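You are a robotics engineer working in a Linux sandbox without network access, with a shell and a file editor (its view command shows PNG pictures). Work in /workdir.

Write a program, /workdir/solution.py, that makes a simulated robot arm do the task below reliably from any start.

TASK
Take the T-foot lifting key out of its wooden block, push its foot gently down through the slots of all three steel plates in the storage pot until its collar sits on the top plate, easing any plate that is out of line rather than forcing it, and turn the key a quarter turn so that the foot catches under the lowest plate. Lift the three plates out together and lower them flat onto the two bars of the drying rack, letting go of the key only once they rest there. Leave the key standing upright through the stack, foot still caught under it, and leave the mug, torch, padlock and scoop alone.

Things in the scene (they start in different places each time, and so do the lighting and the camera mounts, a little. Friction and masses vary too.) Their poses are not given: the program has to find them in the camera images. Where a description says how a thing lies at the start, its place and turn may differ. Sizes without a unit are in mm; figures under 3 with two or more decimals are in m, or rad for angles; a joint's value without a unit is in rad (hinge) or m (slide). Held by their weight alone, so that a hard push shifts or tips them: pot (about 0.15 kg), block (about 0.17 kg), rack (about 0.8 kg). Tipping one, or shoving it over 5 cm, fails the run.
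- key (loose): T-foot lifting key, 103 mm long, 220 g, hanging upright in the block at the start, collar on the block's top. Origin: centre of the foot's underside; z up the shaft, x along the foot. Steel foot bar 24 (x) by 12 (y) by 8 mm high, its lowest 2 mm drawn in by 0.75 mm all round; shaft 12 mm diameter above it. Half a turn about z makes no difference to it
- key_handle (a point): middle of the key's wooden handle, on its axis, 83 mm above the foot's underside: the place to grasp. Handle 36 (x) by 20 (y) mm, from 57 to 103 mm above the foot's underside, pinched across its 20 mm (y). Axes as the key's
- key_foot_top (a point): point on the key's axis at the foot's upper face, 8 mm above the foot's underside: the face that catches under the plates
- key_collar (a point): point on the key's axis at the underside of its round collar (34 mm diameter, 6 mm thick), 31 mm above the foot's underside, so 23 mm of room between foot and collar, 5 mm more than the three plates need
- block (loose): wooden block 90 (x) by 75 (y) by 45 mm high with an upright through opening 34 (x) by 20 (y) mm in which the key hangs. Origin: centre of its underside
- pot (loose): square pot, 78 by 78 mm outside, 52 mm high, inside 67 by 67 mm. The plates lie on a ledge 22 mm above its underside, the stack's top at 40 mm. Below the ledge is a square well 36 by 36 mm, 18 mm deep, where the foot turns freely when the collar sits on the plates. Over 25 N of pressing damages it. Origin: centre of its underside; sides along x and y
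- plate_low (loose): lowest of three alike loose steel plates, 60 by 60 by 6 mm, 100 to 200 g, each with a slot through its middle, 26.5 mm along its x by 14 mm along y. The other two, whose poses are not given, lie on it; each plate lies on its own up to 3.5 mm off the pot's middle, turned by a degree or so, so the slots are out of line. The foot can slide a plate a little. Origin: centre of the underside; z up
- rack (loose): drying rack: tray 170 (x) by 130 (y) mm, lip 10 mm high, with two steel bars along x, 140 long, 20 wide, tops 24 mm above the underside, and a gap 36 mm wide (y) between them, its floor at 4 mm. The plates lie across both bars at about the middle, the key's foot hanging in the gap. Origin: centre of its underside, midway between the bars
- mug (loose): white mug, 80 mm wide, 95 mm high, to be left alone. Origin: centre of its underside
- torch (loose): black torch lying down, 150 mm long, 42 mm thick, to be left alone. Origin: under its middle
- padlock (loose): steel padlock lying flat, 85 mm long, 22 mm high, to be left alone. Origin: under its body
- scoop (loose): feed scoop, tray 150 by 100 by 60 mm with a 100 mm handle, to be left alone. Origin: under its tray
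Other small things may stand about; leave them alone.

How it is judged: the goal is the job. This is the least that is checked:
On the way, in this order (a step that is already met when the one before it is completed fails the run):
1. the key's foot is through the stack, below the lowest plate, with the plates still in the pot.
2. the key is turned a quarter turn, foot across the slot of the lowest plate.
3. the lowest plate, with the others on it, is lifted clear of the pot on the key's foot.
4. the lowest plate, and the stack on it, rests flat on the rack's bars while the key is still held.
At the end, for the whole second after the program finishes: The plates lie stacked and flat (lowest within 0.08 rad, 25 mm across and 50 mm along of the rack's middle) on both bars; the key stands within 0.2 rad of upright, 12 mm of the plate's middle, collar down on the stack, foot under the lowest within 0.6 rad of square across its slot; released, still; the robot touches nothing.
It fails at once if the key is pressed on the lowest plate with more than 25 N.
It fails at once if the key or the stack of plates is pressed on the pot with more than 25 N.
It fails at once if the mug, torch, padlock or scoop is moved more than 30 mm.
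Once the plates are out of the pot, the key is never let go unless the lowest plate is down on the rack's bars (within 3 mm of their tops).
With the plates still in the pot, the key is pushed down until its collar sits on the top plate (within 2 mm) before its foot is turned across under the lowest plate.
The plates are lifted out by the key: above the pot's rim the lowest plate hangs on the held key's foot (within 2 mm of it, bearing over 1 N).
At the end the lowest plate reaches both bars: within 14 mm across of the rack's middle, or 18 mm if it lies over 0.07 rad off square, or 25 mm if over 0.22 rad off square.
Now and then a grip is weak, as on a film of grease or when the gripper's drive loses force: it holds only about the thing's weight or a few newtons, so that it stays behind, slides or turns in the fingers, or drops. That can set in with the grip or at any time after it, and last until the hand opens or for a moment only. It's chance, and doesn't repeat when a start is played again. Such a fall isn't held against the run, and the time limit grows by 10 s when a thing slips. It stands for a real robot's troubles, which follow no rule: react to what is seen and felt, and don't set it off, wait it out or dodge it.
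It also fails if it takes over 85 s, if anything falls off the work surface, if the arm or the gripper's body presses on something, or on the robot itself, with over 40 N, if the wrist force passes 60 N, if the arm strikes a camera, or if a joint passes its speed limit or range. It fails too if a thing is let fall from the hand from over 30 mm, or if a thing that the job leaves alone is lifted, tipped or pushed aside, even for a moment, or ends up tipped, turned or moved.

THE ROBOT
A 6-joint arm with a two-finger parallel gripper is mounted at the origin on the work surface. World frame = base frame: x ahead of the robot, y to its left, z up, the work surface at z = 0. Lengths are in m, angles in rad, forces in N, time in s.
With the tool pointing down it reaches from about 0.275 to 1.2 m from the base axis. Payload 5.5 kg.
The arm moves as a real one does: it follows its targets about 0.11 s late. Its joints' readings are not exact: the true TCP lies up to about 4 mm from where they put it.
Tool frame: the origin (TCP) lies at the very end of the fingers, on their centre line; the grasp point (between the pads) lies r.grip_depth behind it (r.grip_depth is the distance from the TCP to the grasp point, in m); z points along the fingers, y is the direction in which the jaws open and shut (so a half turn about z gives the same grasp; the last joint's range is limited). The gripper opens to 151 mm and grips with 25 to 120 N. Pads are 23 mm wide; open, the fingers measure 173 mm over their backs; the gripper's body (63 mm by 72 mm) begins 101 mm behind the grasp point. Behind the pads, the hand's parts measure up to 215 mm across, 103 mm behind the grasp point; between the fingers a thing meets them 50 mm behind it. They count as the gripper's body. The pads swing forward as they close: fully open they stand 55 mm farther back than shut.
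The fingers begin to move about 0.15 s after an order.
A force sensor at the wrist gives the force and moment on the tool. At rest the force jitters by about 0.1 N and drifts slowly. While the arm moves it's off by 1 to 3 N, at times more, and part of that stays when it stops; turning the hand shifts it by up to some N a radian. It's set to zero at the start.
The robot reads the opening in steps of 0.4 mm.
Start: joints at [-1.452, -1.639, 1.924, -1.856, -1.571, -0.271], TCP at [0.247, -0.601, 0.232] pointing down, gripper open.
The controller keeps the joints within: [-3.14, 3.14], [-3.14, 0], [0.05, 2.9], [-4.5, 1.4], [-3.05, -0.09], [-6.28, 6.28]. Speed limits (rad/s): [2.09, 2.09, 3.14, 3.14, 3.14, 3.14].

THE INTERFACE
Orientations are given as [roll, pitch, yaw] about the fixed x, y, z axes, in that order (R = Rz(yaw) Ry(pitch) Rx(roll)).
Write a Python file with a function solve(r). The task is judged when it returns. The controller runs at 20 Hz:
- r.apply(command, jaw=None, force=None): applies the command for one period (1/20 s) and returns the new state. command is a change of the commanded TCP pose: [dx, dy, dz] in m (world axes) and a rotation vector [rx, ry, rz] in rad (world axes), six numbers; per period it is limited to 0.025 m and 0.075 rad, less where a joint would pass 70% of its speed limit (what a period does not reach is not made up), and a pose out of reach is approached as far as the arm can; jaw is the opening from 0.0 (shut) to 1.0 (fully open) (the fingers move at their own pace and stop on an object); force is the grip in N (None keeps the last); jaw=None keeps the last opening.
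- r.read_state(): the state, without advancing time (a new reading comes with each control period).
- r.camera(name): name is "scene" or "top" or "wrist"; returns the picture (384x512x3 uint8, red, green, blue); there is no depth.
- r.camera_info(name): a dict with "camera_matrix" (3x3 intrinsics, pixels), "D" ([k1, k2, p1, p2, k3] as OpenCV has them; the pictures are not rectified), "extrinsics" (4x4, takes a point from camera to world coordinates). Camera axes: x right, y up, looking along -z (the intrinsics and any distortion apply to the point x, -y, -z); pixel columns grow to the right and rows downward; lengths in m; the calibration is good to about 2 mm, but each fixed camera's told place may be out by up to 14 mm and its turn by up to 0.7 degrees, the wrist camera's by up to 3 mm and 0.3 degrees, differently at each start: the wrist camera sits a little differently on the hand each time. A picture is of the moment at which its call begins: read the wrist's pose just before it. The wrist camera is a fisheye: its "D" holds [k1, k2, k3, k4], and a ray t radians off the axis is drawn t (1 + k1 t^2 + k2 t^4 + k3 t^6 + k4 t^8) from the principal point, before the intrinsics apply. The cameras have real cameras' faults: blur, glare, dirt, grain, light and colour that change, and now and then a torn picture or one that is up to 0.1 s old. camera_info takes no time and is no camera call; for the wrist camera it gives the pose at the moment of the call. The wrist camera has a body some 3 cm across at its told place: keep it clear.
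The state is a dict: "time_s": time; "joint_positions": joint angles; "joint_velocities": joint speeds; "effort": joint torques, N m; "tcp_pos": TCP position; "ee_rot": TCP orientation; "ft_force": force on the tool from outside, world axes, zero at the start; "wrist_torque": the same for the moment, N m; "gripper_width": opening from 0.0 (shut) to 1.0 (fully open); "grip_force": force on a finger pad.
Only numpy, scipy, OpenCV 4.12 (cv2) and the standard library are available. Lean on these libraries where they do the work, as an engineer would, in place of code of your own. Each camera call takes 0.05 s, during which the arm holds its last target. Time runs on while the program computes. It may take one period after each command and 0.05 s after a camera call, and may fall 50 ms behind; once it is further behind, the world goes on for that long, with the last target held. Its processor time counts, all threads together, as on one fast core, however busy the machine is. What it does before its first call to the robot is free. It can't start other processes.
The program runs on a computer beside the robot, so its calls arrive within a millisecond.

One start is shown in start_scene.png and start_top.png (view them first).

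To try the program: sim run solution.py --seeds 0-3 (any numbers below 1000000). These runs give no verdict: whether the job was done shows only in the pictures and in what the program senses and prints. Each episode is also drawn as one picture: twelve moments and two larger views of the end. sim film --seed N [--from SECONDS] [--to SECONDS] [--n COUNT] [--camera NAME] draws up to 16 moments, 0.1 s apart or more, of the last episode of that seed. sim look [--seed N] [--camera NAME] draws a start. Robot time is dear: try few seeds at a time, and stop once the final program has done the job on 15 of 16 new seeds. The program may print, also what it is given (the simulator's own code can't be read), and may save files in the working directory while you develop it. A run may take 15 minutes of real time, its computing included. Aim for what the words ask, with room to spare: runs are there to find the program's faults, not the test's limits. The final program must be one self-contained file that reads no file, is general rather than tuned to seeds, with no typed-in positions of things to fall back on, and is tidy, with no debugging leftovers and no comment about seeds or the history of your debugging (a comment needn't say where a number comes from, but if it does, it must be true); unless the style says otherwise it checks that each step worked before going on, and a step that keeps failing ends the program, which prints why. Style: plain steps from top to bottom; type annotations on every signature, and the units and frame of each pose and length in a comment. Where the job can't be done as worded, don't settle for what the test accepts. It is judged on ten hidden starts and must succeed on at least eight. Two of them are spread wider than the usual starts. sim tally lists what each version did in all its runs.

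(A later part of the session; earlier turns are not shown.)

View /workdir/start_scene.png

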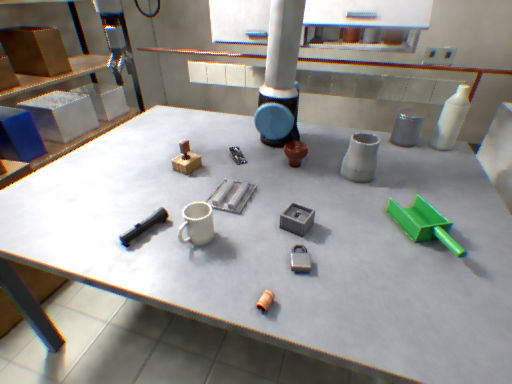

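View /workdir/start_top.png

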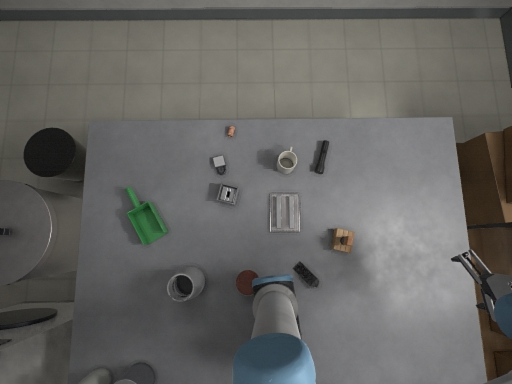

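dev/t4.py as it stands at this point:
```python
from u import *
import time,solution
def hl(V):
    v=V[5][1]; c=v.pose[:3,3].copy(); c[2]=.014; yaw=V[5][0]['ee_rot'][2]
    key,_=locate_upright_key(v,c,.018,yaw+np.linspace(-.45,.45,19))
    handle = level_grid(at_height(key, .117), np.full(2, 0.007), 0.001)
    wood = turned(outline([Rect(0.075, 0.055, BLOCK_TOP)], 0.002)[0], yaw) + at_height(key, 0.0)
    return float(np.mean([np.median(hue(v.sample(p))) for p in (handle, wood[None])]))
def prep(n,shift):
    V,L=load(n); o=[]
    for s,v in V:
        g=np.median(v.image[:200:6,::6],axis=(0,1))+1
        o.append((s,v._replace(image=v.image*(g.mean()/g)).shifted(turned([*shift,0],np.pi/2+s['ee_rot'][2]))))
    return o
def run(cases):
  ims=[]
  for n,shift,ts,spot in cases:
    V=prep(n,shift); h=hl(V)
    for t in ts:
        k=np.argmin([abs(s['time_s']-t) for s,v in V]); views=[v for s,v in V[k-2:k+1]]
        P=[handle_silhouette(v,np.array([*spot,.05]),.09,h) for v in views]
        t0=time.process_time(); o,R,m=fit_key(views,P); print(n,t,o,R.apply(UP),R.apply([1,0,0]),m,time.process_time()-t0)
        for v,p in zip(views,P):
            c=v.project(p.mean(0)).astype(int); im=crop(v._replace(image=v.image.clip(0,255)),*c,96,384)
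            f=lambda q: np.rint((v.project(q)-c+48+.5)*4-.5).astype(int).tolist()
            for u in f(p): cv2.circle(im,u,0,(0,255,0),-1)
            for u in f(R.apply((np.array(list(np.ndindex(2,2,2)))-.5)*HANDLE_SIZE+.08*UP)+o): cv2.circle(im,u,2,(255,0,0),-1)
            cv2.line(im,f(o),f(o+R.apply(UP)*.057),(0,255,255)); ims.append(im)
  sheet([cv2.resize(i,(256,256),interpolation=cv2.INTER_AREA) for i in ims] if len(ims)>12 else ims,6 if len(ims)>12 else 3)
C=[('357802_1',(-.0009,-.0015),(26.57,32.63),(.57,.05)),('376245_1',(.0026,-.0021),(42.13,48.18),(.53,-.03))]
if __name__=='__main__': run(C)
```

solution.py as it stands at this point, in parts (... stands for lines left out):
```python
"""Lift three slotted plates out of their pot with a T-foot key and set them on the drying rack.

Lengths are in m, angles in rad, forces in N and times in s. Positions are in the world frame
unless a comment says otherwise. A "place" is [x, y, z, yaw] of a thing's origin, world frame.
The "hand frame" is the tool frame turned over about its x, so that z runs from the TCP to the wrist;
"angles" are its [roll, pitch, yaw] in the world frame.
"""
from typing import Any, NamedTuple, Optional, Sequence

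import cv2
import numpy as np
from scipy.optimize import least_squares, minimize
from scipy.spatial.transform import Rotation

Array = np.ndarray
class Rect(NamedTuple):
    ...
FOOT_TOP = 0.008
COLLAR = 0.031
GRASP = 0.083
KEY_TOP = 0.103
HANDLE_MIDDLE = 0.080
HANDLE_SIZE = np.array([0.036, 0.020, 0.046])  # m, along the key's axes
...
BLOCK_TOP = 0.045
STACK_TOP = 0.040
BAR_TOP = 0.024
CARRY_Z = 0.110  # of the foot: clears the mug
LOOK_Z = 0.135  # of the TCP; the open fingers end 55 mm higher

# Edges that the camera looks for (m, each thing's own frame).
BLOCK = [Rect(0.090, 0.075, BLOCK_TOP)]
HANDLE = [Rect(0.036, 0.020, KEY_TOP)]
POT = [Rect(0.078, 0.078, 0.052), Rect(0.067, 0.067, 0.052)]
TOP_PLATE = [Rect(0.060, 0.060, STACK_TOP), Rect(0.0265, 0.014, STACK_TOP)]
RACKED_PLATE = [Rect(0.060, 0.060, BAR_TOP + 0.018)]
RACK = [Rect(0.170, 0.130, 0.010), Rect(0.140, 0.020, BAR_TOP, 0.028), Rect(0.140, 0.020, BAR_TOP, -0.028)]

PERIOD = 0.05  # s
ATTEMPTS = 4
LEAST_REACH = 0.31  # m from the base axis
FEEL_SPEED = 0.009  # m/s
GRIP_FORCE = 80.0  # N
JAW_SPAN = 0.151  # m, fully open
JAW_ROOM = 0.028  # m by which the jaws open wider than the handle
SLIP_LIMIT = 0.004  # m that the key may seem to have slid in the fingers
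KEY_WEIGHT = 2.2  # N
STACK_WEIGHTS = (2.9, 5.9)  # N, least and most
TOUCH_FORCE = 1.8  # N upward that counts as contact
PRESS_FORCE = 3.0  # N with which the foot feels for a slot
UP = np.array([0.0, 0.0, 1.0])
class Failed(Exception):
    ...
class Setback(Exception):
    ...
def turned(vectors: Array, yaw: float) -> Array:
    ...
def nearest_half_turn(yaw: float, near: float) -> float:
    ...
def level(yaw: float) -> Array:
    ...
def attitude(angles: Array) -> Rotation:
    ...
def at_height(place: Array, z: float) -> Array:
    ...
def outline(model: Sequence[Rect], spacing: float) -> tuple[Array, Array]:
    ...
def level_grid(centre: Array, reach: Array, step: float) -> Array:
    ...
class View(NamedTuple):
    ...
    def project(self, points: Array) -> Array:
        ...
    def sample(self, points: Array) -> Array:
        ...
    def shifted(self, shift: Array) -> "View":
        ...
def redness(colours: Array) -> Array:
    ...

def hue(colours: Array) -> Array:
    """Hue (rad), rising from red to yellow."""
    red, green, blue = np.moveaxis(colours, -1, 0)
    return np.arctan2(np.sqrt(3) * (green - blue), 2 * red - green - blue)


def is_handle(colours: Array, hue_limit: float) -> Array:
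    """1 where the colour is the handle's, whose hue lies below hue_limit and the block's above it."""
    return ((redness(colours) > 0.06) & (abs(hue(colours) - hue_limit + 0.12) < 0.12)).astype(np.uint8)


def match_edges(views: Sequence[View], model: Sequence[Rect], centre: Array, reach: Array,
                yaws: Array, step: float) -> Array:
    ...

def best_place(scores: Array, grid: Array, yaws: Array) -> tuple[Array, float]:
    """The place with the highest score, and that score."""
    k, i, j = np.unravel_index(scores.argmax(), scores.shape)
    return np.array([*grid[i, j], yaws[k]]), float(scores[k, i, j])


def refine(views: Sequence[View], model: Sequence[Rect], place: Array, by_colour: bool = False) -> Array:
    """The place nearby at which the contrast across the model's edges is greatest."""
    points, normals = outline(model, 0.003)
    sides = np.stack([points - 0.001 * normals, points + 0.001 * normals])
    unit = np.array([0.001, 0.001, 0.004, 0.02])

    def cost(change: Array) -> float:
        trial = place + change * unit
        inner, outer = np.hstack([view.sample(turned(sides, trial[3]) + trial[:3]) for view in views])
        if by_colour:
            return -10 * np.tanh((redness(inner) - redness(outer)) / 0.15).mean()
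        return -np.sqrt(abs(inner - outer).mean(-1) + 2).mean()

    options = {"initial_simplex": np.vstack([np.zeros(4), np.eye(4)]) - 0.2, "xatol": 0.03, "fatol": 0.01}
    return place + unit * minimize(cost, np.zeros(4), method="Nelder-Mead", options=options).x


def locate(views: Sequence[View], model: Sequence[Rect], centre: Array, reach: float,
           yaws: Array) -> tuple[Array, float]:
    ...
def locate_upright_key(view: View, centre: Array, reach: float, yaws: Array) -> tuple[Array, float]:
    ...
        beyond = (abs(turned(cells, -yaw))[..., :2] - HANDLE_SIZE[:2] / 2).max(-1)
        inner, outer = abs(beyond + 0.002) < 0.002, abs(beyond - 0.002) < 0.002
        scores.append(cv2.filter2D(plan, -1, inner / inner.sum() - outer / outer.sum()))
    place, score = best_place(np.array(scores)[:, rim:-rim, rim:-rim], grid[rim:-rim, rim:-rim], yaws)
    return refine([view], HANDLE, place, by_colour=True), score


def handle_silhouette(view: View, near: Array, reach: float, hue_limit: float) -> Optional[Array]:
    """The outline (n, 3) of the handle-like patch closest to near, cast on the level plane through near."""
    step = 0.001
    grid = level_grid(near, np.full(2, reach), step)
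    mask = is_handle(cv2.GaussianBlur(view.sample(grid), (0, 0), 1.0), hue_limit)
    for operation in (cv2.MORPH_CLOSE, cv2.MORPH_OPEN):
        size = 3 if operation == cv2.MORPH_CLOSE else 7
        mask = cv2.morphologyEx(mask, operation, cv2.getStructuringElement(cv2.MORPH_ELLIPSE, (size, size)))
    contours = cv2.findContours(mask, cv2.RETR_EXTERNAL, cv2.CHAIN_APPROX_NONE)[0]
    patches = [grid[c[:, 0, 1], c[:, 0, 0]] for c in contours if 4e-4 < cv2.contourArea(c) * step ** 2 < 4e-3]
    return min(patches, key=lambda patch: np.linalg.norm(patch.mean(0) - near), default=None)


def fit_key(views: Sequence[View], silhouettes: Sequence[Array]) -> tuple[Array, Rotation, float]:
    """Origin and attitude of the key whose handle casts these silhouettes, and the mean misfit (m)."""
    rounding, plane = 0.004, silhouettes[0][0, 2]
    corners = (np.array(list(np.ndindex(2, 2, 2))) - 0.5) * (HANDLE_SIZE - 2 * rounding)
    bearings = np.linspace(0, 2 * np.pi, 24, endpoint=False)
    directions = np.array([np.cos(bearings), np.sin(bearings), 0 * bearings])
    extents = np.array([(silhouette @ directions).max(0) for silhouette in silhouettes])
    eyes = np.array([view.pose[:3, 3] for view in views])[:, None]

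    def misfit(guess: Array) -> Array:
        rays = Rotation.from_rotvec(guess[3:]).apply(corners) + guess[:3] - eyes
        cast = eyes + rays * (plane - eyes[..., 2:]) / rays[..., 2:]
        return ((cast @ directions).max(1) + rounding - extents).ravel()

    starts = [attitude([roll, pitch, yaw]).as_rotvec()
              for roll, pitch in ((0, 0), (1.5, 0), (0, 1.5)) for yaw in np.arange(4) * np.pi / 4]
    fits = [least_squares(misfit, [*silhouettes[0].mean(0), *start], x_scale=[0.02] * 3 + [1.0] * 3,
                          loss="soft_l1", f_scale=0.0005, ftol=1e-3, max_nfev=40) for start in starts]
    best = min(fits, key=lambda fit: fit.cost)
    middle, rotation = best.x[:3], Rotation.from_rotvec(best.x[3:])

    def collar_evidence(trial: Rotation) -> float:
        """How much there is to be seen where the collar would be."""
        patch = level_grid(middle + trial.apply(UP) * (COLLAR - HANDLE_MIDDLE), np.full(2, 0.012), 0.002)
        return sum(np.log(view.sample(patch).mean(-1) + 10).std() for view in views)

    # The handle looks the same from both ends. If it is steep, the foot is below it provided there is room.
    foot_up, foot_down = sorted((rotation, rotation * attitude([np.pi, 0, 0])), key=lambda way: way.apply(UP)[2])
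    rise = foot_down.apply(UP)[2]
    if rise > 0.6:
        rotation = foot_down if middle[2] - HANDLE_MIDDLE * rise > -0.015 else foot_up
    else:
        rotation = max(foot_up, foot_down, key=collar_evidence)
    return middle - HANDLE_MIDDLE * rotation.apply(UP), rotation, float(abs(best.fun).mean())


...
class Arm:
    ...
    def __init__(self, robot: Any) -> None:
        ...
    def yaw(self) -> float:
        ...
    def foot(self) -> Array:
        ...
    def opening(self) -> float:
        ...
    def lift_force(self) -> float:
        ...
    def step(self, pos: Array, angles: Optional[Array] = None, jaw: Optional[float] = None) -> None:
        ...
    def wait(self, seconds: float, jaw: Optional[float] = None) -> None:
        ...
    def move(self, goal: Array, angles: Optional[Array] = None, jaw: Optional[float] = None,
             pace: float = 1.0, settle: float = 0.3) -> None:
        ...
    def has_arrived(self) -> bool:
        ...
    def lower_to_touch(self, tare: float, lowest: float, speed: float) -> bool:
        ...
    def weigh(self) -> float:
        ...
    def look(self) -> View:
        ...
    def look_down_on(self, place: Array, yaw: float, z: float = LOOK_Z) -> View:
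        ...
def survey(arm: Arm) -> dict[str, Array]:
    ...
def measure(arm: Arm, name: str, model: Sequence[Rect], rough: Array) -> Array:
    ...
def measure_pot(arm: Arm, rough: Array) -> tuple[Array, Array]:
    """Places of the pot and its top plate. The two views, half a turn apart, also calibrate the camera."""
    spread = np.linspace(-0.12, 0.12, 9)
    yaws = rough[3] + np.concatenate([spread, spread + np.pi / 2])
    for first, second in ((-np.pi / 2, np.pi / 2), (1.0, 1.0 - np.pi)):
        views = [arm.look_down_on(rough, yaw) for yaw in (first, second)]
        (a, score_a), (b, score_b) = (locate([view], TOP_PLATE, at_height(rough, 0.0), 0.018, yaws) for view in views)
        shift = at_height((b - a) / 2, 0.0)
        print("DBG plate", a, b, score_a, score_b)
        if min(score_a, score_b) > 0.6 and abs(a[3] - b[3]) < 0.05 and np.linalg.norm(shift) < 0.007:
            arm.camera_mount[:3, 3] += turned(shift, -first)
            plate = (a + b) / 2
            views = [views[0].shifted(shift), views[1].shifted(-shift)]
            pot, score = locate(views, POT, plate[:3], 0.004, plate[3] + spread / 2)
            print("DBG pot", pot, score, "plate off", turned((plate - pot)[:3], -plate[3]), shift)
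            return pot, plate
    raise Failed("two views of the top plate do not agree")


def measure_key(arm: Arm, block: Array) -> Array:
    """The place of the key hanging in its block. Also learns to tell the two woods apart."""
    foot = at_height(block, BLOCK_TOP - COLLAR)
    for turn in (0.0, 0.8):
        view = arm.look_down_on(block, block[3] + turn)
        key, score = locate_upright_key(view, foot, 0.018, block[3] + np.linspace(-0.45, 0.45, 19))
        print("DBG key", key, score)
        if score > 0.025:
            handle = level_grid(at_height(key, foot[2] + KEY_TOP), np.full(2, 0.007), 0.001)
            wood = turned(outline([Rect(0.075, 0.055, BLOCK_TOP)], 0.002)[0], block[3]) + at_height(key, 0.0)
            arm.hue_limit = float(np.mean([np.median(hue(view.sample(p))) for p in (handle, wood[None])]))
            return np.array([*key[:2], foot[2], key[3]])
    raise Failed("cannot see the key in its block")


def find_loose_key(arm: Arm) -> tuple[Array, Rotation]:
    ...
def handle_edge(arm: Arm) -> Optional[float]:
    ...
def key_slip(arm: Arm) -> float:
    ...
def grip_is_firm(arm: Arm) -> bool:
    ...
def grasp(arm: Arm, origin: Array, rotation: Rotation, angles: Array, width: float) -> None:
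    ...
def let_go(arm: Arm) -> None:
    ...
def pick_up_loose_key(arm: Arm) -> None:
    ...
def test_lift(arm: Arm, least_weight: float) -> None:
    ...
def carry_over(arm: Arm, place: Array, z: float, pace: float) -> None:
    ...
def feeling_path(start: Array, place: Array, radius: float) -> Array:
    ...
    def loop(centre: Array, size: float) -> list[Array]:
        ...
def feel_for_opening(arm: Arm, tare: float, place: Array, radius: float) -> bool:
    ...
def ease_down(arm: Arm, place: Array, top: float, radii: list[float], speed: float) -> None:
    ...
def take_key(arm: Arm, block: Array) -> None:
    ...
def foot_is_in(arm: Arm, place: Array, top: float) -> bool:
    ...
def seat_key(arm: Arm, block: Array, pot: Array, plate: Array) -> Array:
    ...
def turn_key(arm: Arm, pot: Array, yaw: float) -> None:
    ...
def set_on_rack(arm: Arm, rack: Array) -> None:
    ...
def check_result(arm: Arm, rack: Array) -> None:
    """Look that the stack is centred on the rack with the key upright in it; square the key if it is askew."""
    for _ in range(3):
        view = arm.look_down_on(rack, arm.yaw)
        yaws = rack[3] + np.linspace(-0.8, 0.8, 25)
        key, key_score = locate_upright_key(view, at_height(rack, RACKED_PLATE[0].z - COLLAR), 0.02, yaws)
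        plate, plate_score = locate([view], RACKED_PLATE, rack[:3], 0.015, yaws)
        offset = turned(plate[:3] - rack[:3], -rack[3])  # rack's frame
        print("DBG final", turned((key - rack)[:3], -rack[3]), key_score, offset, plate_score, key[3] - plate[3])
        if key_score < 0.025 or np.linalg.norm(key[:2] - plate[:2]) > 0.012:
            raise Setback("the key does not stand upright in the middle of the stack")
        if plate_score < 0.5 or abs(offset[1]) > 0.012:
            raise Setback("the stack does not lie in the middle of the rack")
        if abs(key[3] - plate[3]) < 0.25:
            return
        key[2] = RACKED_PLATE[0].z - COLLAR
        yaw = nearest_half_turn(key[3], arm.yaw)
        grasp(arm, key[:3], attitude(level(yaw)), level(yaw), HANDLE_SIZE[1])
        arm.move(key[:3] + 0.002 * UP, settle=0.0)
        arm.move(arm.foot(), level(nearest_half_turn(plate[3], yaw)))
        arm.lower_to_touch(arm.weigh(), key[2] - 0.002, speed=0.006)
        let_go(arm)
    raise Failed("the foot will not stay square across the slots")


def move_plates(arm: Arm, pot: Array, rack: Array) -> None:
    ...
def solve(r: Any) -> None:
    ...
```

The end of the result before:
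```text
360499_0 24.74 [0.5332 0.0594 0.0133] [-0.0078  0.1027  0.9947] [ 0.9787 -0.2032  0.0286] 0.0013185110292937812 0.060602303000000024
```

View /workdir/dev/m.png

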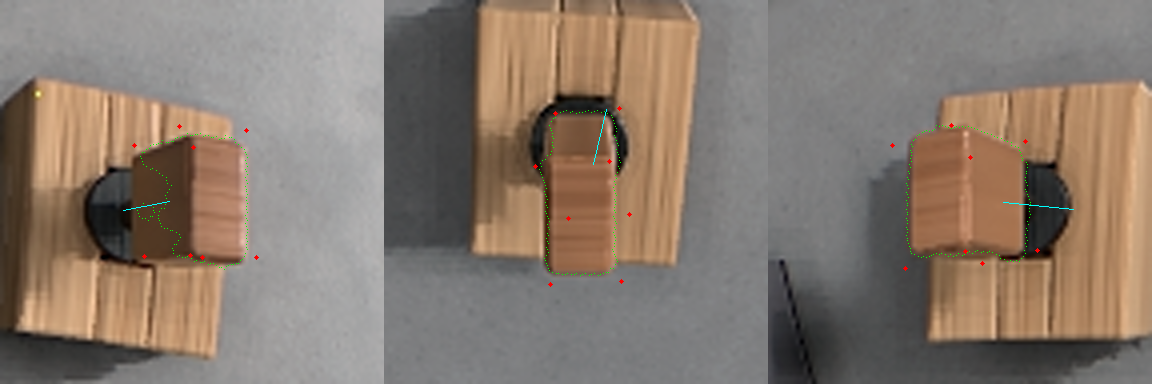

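```bash
cd /workdir; python3 - <<'E'
s=open('solution.py').read()
def rep(a,b):
    global s
    assert s.count(a)==1,a
    s=s.replace(a,b)
rep("rounding, plane = 0.004,","rounding, plane = 0.003,")
rep("return ((cast @ directions).max(1) + rounding - extents).ravel()","return 1000 * ((cast @ directions).max(1) + rounding - extents).ravel()  # mm")
a=s.index("    fits = [least_squares"); b=s.index("    middle, rotation = best.x")
s=s[:a]+'''    scale = [0.02] * 3 + [1.0] * 3
    fits = [least_squares(misfit, [*silhouettes[0].mean(0), *start], x_scale=scale, ftol=1e-3) for start in starts]
    best = least_squares(misfit, min(fits, key=lambda fit: fit.cost).x, x_scale=scale, loss="cauchy")
'''+s[b:]
rep("float(abs(best.fun).mean())","float(abs(best.fun).mean()) / 1000")
open('solution.py','w').write(s)
E
cd dev; cat > t5.py <<'E'
from t4 import *
import solution as S
C.append(('360499_0',(.0008,.0002),(24.74,),(.533,.066)))
for size in ([.036,.02,.046],[.035,.019,.045],[.035,.019,.042],[.035,.019,.039],[.034,.019,.036]):
    S.HANDLE_SIZE=np.array(size); print(size); run(C[1:])
import glob
ims=[]
for f in sorted(glob.glob('rec/*_0.pkl')):
    V,L=load(f[4:-4]); vs=[V[1][1],V[2][1]]; c=at_height(vs[0].pose[:3,3],0)
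    (a,_),(b,_)=(locate([v],TOP_PLATE,c,.018,np.arange(-1.5,1.6,.03)) for v in vs)
    sh=at_height((b-a)/2,0); vs=[vs[0].shifted(sh),vs[1].shifted(-sh)]; p=(a+b)/2
    pot,sc=locate(vs,POT,p[:3],.004,p[3]+np.linspace(-.06,.06,9))
    g=turned(level_grid(np.zeros(3),np.full(2,.048),.00025),p[3])+p[:3]+.052*UP
    im=np.mean([v.sample(g) for v in vs],0); im=(im*130/im.mean()).clip(0,255).astype('u1')
    for q in turned(turned(outline(POT,.004)[0],pot[3])+pot[:3]-p[:3],-p[3]): cv2.circle(im,(int(round(q[1]/.00025))+192,int(round(q[0]/.00025))+192),1,(255,0,0),-1)
    cv2.putText(im,f[4:10],(0,12),0,.5,(255,255,0));ims.append(im)
sheet(ims,4,'m2.png')
E
python3 t5.py
```

View /workdir/dev/m2.png

```text
[0.036, 0.02, 0.046]
376245_1 42.13 [ 0.5072 -0.0561  0.0035] [0.3148 0.357  0.8795] [-0.6434  0.7615 -0.0788] 0.0017028681432691916 0.042607646
376245_1 48.18 [ 0.5025 -0.0533  0.0016] [0.3585 0.3203 0.8769] [-0.6633  0.7484 -0.0021] 0.0011879559717824942 0.04748935799999998
360499_0 24.74 [0.5328 0.0625 0.0112] [-0.0042  0.0711  0.9975] [-0.9766  0.2144 -0.0194] 0.0013894183037670093 0.04390565700000004
[0.035, 0.019, 0.045]
376245_1 42.13 [ 0.5063 -0.057   0.0056] [0.3248 0.3624 0.8736] [-0.7063  0.7073 -0.0309] 0.0016281560050908942 0.04056608600000011
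376245_1 48.18 [ 0.5015 -0.0534  0.0033] [0.3665 0.323  0.8726] [-0.6284  0.7775 -0.0239] 0.0012727900720743844 0.039044955999999686
360499_0 24.74 [0.5334 0.0593 0.013 ] [-0.0107  0.1041  0.9945] [ 0.9782 -0.2053  0.032 ] 0.0013460353034913544 0.040597845999999826
[0.035, 0.019, 0.042]
376245_1 42.13 [ 0.5056 -0.0584  0.0073] [0.3325 0.3832 0.8617] [-0.7221  0.6912 -0.0288] 0.0017066658828492427 0.042910015999999995
376245_1 48.18 [ 0.5005 -0.0534  0.0051] [0.3818 0.3266 0.8646] [-0.6201  0.7842 -0.0224] 0.0014708990733705884 0.038415604999999964
360499_0 24.74 [0.5349 0.0571 0.0146] [-0.0265  0.1303  0.9911] [ 0.9821 -0.1816  0.0502] 0.0014843475442041171 0.03957729499999996
[0.035, 0.019, 0.039]
376245_1 42.13 [ 0.5052 -0.0597  0.0087] [0.3393 0.3992 0.8518] [-0.7305  0.6823 -0.0288] 0.0018745558320064524 0.04025970400000034
376245_1 48.18 [ 0.4991 -0.0516  0.007 ] [0.4045 0.3118 0.8598] [-0.6099  0.7925 -0.0005] 0.0017962864626137026 0.037957023999999784
360499_0 24.74 [0.4533 0.0803 0.0936] [ 0.987  -0.1605  0.0021] [-0.0198 -0.1343 -0.9907] 0.0016277930919847946 0.04692739800000023
[0.034, 0.019, 0.036]
376245_1 42.13 [ 0.5083 -0.0647  0.0118] [0.3085 0.4628 0.8311] [-0.7413  0.6644 -0.0948] 0.002229275005012795 0.04155656600000057
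376245_1 48.18 [ 0.5826 -0.0884  0.0746] [-0.6248  0.7796  0.0426] [-0.4372 -0.3041 -0.8464] 0.0023038277905730294 0.05173531899999961
360499_0 24.74 [0.456  0.0873 0.0866] [ 0.9613 -0.2426  0.1306] [ 0.0949 -0.1535 -0.9836] 0.0020387100524897283 0.04073516500000007
```

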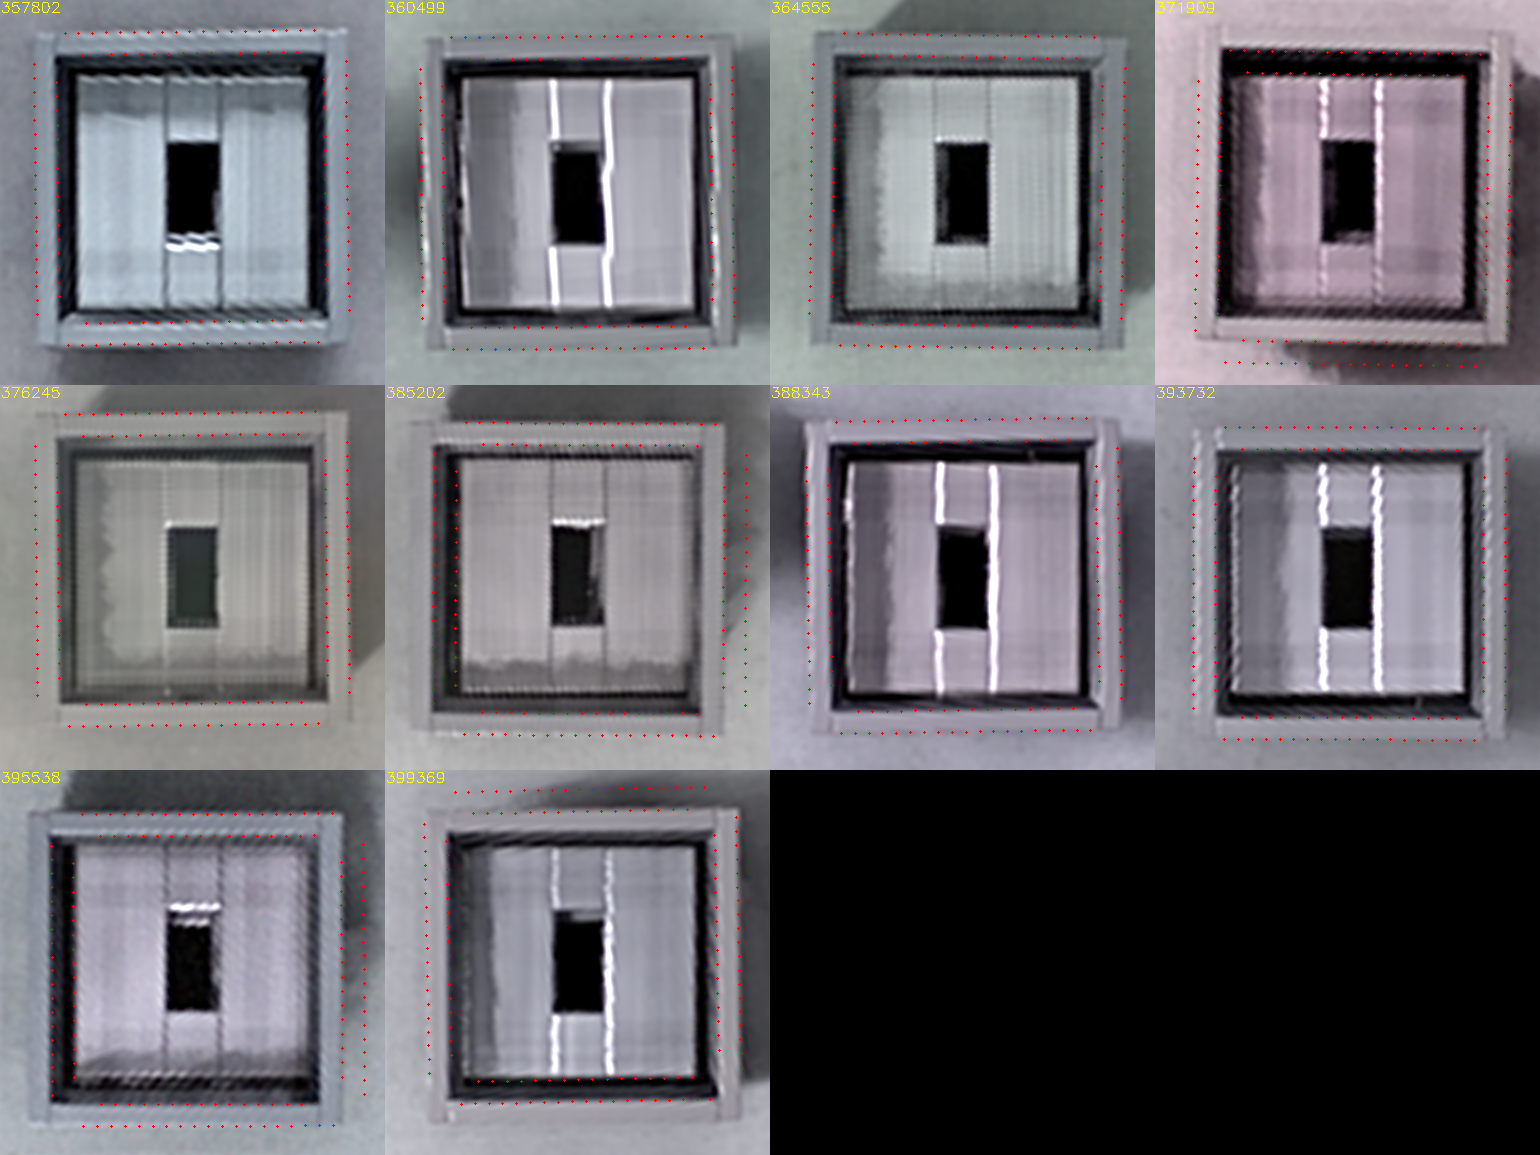

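```bash
cd /workdir; python3 - <<'E'
s=open('solution.py').read()
def rep(a,b):
    global s
    assert s.count(a)==1,a
    s=s.replace(a,b)
def cut(a,b,new):
    global s
    i=s.index(a); j=s.index(b,i); s=s[:i]+new+s[j:]
rep("from typing import Any, NamedTuple","from typing import Any, Callable, NamedTuple")
cut("def refine(","def handle_silhouette",'''def refine(score: Callable[[Array], float], place: Array) -> Array:
    """The place nearby with the highest score. Its z is left free, to take up errors of scale."""
    unit = np.array([0.001, 0.001, 0.004, 0.02])
    options = {"initial_simplex": np.vstack([np.zeros(4), np.eye(4)]) - 0.2, "xatol": 0.03, "fatol": 0.01}
    best = minimize(lambda change: -score(place + change * unit), np.zeros(4), method="Nelder-Mead", options=options)
    return place + best.x * unit


def locate(views: Sequence[View], model: Sequence[Rect], centre: Array, reach: float,
           yaws: Array) -> tuple[Array, float]:
    """The place, within reach of centre, of a model seen from close by, and its score."""
    step, box = 0.001, np.full(2, reach)
    place, score = best_place(match_edges(views, model, centre, box, yaws, step), level_grid(centre, box, step), yaws)
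    points, normals = outline(model, 0.003)
    sides = np.stack([points - step * normals, points + step * normals])

    def contrast(trial: Array) -> float:
        inner, outer = np.hstack([view.sample(turned(sides, trial[3]) + trial[:3]) for view in views])
        return np.sqrt(abs(inner - outer).mean(-1) + 2).mean()

    return refine(contrast, place), score


def locate_patch(views: Sequence[View], rect: Rect, feature: Callable[[Array], Array], centre: Array,
                 reach: float, yaws: Array) -> tuple[Array, float]:
    """The place of a rectangle with more of a feature inside than outside, and the step at its faintest side."""
    points, normals = outline([rect], np.inf)
    sides = np.stack([points - 0.0012 * normals, points + 0.0012 * normals])

    def steps(origins: Array, yaw: float) -> Array:
        """The step, from -1 to 1, across each of the four sides for each of the origins (n, 3)."""
        spots = turned(sides, yaw).reshape(-1, 3) + origins[:, None]
        values = np.mean([feature(view.sample(spots)) for view in views], 0).reshape(len(origins), 2, 4, -1)
        return np.tanh(values[:, 0] - values[:, 1]).mean(-1)

    grid = level_grid(centre, np.full(2, reach), 0.001)
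    scores = np.array([np.sort(steps(grid.reshape(-1, 3), yaw)) @ [3, 2, 1, 1] for yaw in yaws])
    place = best_place(scores.reshape(-1, *grid.shape[:2]), grid, yaws)[0]
    place = refine(lambda trial: steps(trial[None, :3], trial[3]).sum(), place)
    return place, float(steps(place[None, :3], place[3]).min())


''')
rep('''def is_handle(''','''def darkness(colours: Array) -> Array:
    return -np.log(colours.mean(-1) + 10)


def handle_likeness(colours: Array) -> Array:
    """About 1 higher on the handle than on the block or on steel: redder, or at least less yellow if it glares."""
    red = redness(colours)
    return 5 * red + 4 * np.clip(0.6 - hue(colours), 0.0, 0.3) * np.clip(red / 0.05, 0.0, 1.0)


def is_handle(''')
rep("HANDLE = [Rect(0.036, 0.020, KEY_TOP)]","HANDLE_TOP = Rect(0.036, 0.020, KEY_TOP)")
rep("POT = [Rect(0.078, 0.078, 0.052), Rect(0.067, 0.067, 0.052)]","POT_MOUTH = Rect(0.067, 0.067, 0.052)\nPOT = [Rect(0.078, 0.078, 0.052), POT_MOUTH]")
rep("locate(views, POT, plate[:3], 0.004, plate[3] + spread / 2)","locate_patch(views, POT_MOUTH, darkness, plate[:3], 0.005, plate[3] + spread[3:6])")
rep("locate_upright_key(view, foot, 0.018, block[3] + np.linspace(-0.45, 0.45, 19))","locate_patch([view], HANDLE_TOP, handle_likeness, foot, 0.007, block[3] + np.linspace(-0.42, 0.42, 13))")
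rep("locate_upright_key(view, at_height(rack, RACKED_PLATE[0].z - COLLAR), 0.02, yaws)","locate_patch([view], HANDLE_TOP, handle_likeness, at_height(rack, RACKED_PLATE[0].z - COLLAR), 0.012, yaws[::2])")
rep('''        return 1000 * ((cast @ directions).max(1) + rounding - extents).ravel()  # mm
''','''        gaps = (cast @ directions).max(1) + rounding - extents
        # A shift of a whole silhouette counts for little: the calibration is not that good.
        shifts = gaps @ directions.T @ directions / (len(bearings) / 2)
        return 1000 * (gaps - 0.8 * shifts).ravel()  # mm
''')
open('solution.py','w').write(s)
E
cd dev; cat > t5.py <<'E'
from t4 import *
C.append(('360499_0',(.0008,.0002),(24.74,),(.533,.066)))
run(C[1:])
import glob
ims=[];km=[]
for f in sorted(glob.glob('rec/*_0.pkl')):
    V=prep(f[4:-4],(0,0)); vs=[V[1][1],V[2][1]]; c=at_height(vs[0].pose[:3,3],0)
    (a,_),(b,_)=(locate([v],TOP_PLATE,c,.018,np.arange(-1.5,1.6,.03)) for v in vs)
    sh=at_height((b-a)/2,0); vs=[vs[0].shifted(sh),vs[1].shifted(-sh)]; p=(a+b)/2
    pot,sc=locate_patch(vs,POT_MOUTH,darkness,p[:3],.005,p[3]+np.linspace(-.03,.03,3))
    g=turned(level_grid(np.zeros(3),np.full(2,.048),.0004),p[3])+p[:3]+.052*UP
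    im=np.mean([v.sample(g) for v in vs],0); im=(im*130/im.mean()).clip(0,255).astype('u1')
    for q in turned(turned(outline(POT,.004)[0],pot[3])+pot[:3]-p[:3],-p[3]): cv2.circle(im,(int(round(q[1]/.0004))+120,int(round(q[0]/.0004))+120),1,(255,0,0),-1)
    cv2.putText(im,f[4:10],(0,12),0,.5,(255,255,0));ims.append(im)
    s,v=V[4]; t=time.process_time()
    key,ks=locate_patch([v],HANDLE_TOP,handle_likeness,at_height(v.pose[:3,3],.014),.012,s['ee_rot'][2]+np.linspace(-.42,.42,13))
    print(f,turned((p-pot)[:3],-p[3]),round(sc,2),key,round(ks,2),time.process_time()-t)
    im=crop(v._replace(image=v.image.clip(0,255)),264,110,80,241)
    for u in v.project(turned(outline([HANDLE_TOP],1)[0],key[3])+key[:3]): cv2.circle(im,np.rint((u-[224,70]+.5)*241/80-.5).astype(int).tolist(),0,(0,255,0),-1)
    ims.append(im)
sheet(ims,6,'m2.png')
E
sed -i 's/locate_upright_key(v,c,.018,/locate_patch([v],HANDLE_TOP,handle_likeness,c,.008,/' t4.py; python3 t5.py
```

View /workdir/dev/m2.png

```text
376245_1 42.13 [ 0.507  -0.0526 -0.0032] [0.3084 0.3264 0.8935] [-0.6552  0.7538 -0.0492] 0.0010480350634921756 0.04935981899999997
376245_1 48.18 [ 0.5047 -0.0514  0.0016] [0.3338 0.2988 0.894 ] [-0.631   0.7754 -0.0236] 0.0004637178026803442 0.0451264469999999
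360499_0 24.74 [0.5314 0.063  0.0091] [-0.0008  0.078   0.9969] [-0.9761  0.2168 -0.0178] 0.001022201571032248 0.045051986999999905
rec/357802_0.pkl [ 0.0011  0.0003 -0.0017] 0.58 [ 0.4448 -0.1929  0.0082 -0.3113] 0.74 0.09085082499999997
rec/360499_0.pkl [ 0.0001 -0.      0.0011] 0.64 [ 0.5328  0.0682  0.0097 -0.3504] 0.58 0.08501012299999999
rec/364555_0.pkl [ 0.0003 -0.0013 -0.0029] 0.29 [ 0.4396 -0.1445  0.0123 -0.2056] 0.46 0.0870464240000004
rec/371909_0.pkl [ 0.0018 -0.0002  0.0063] 0.71 [ 0.6513  0.231   0.0141 -0.2104] 0.43 0.09040636499999977
rec/376245_0.pkl [ 0.0022 -0.     -0.0013] 0.27 [ 0.6008 -0.0096  0.0143 -0.0819] 0.63 0.08851237400000045
rec/385202_0.pkl [-0.0014  0.0026  0.0022] 0.55 [ 0.434  -0.0053  0.0155 -0.1057] 0.32 0.0901182949999999
rec/388343_0.pkl [0.0009 0.0009 0.0084] 0.65 [ 0.4855 -0.1717  0.0153 -0.4262] 0.28 0.09152177600000044
rec/393732_0.pkl [-0.0017 -0.0009  0.0014] 0.58 [ 0.4933 -0.1857  0.0116 -0.2858] 0.38 0.08647943300000005
rec/395538_0.pkl [-0.002   0.002  -0.0009] 0.58 [ 0.6296  0.1405  0.0149 -0.5838] 0.21 0.08226336199999906
rec/399369_0.pkl [-0.0017 -0.0001  0.0079] 0.8 [0.5867 0.0551 0.0117 0.6845] 0.61 0.08119814100000156
```

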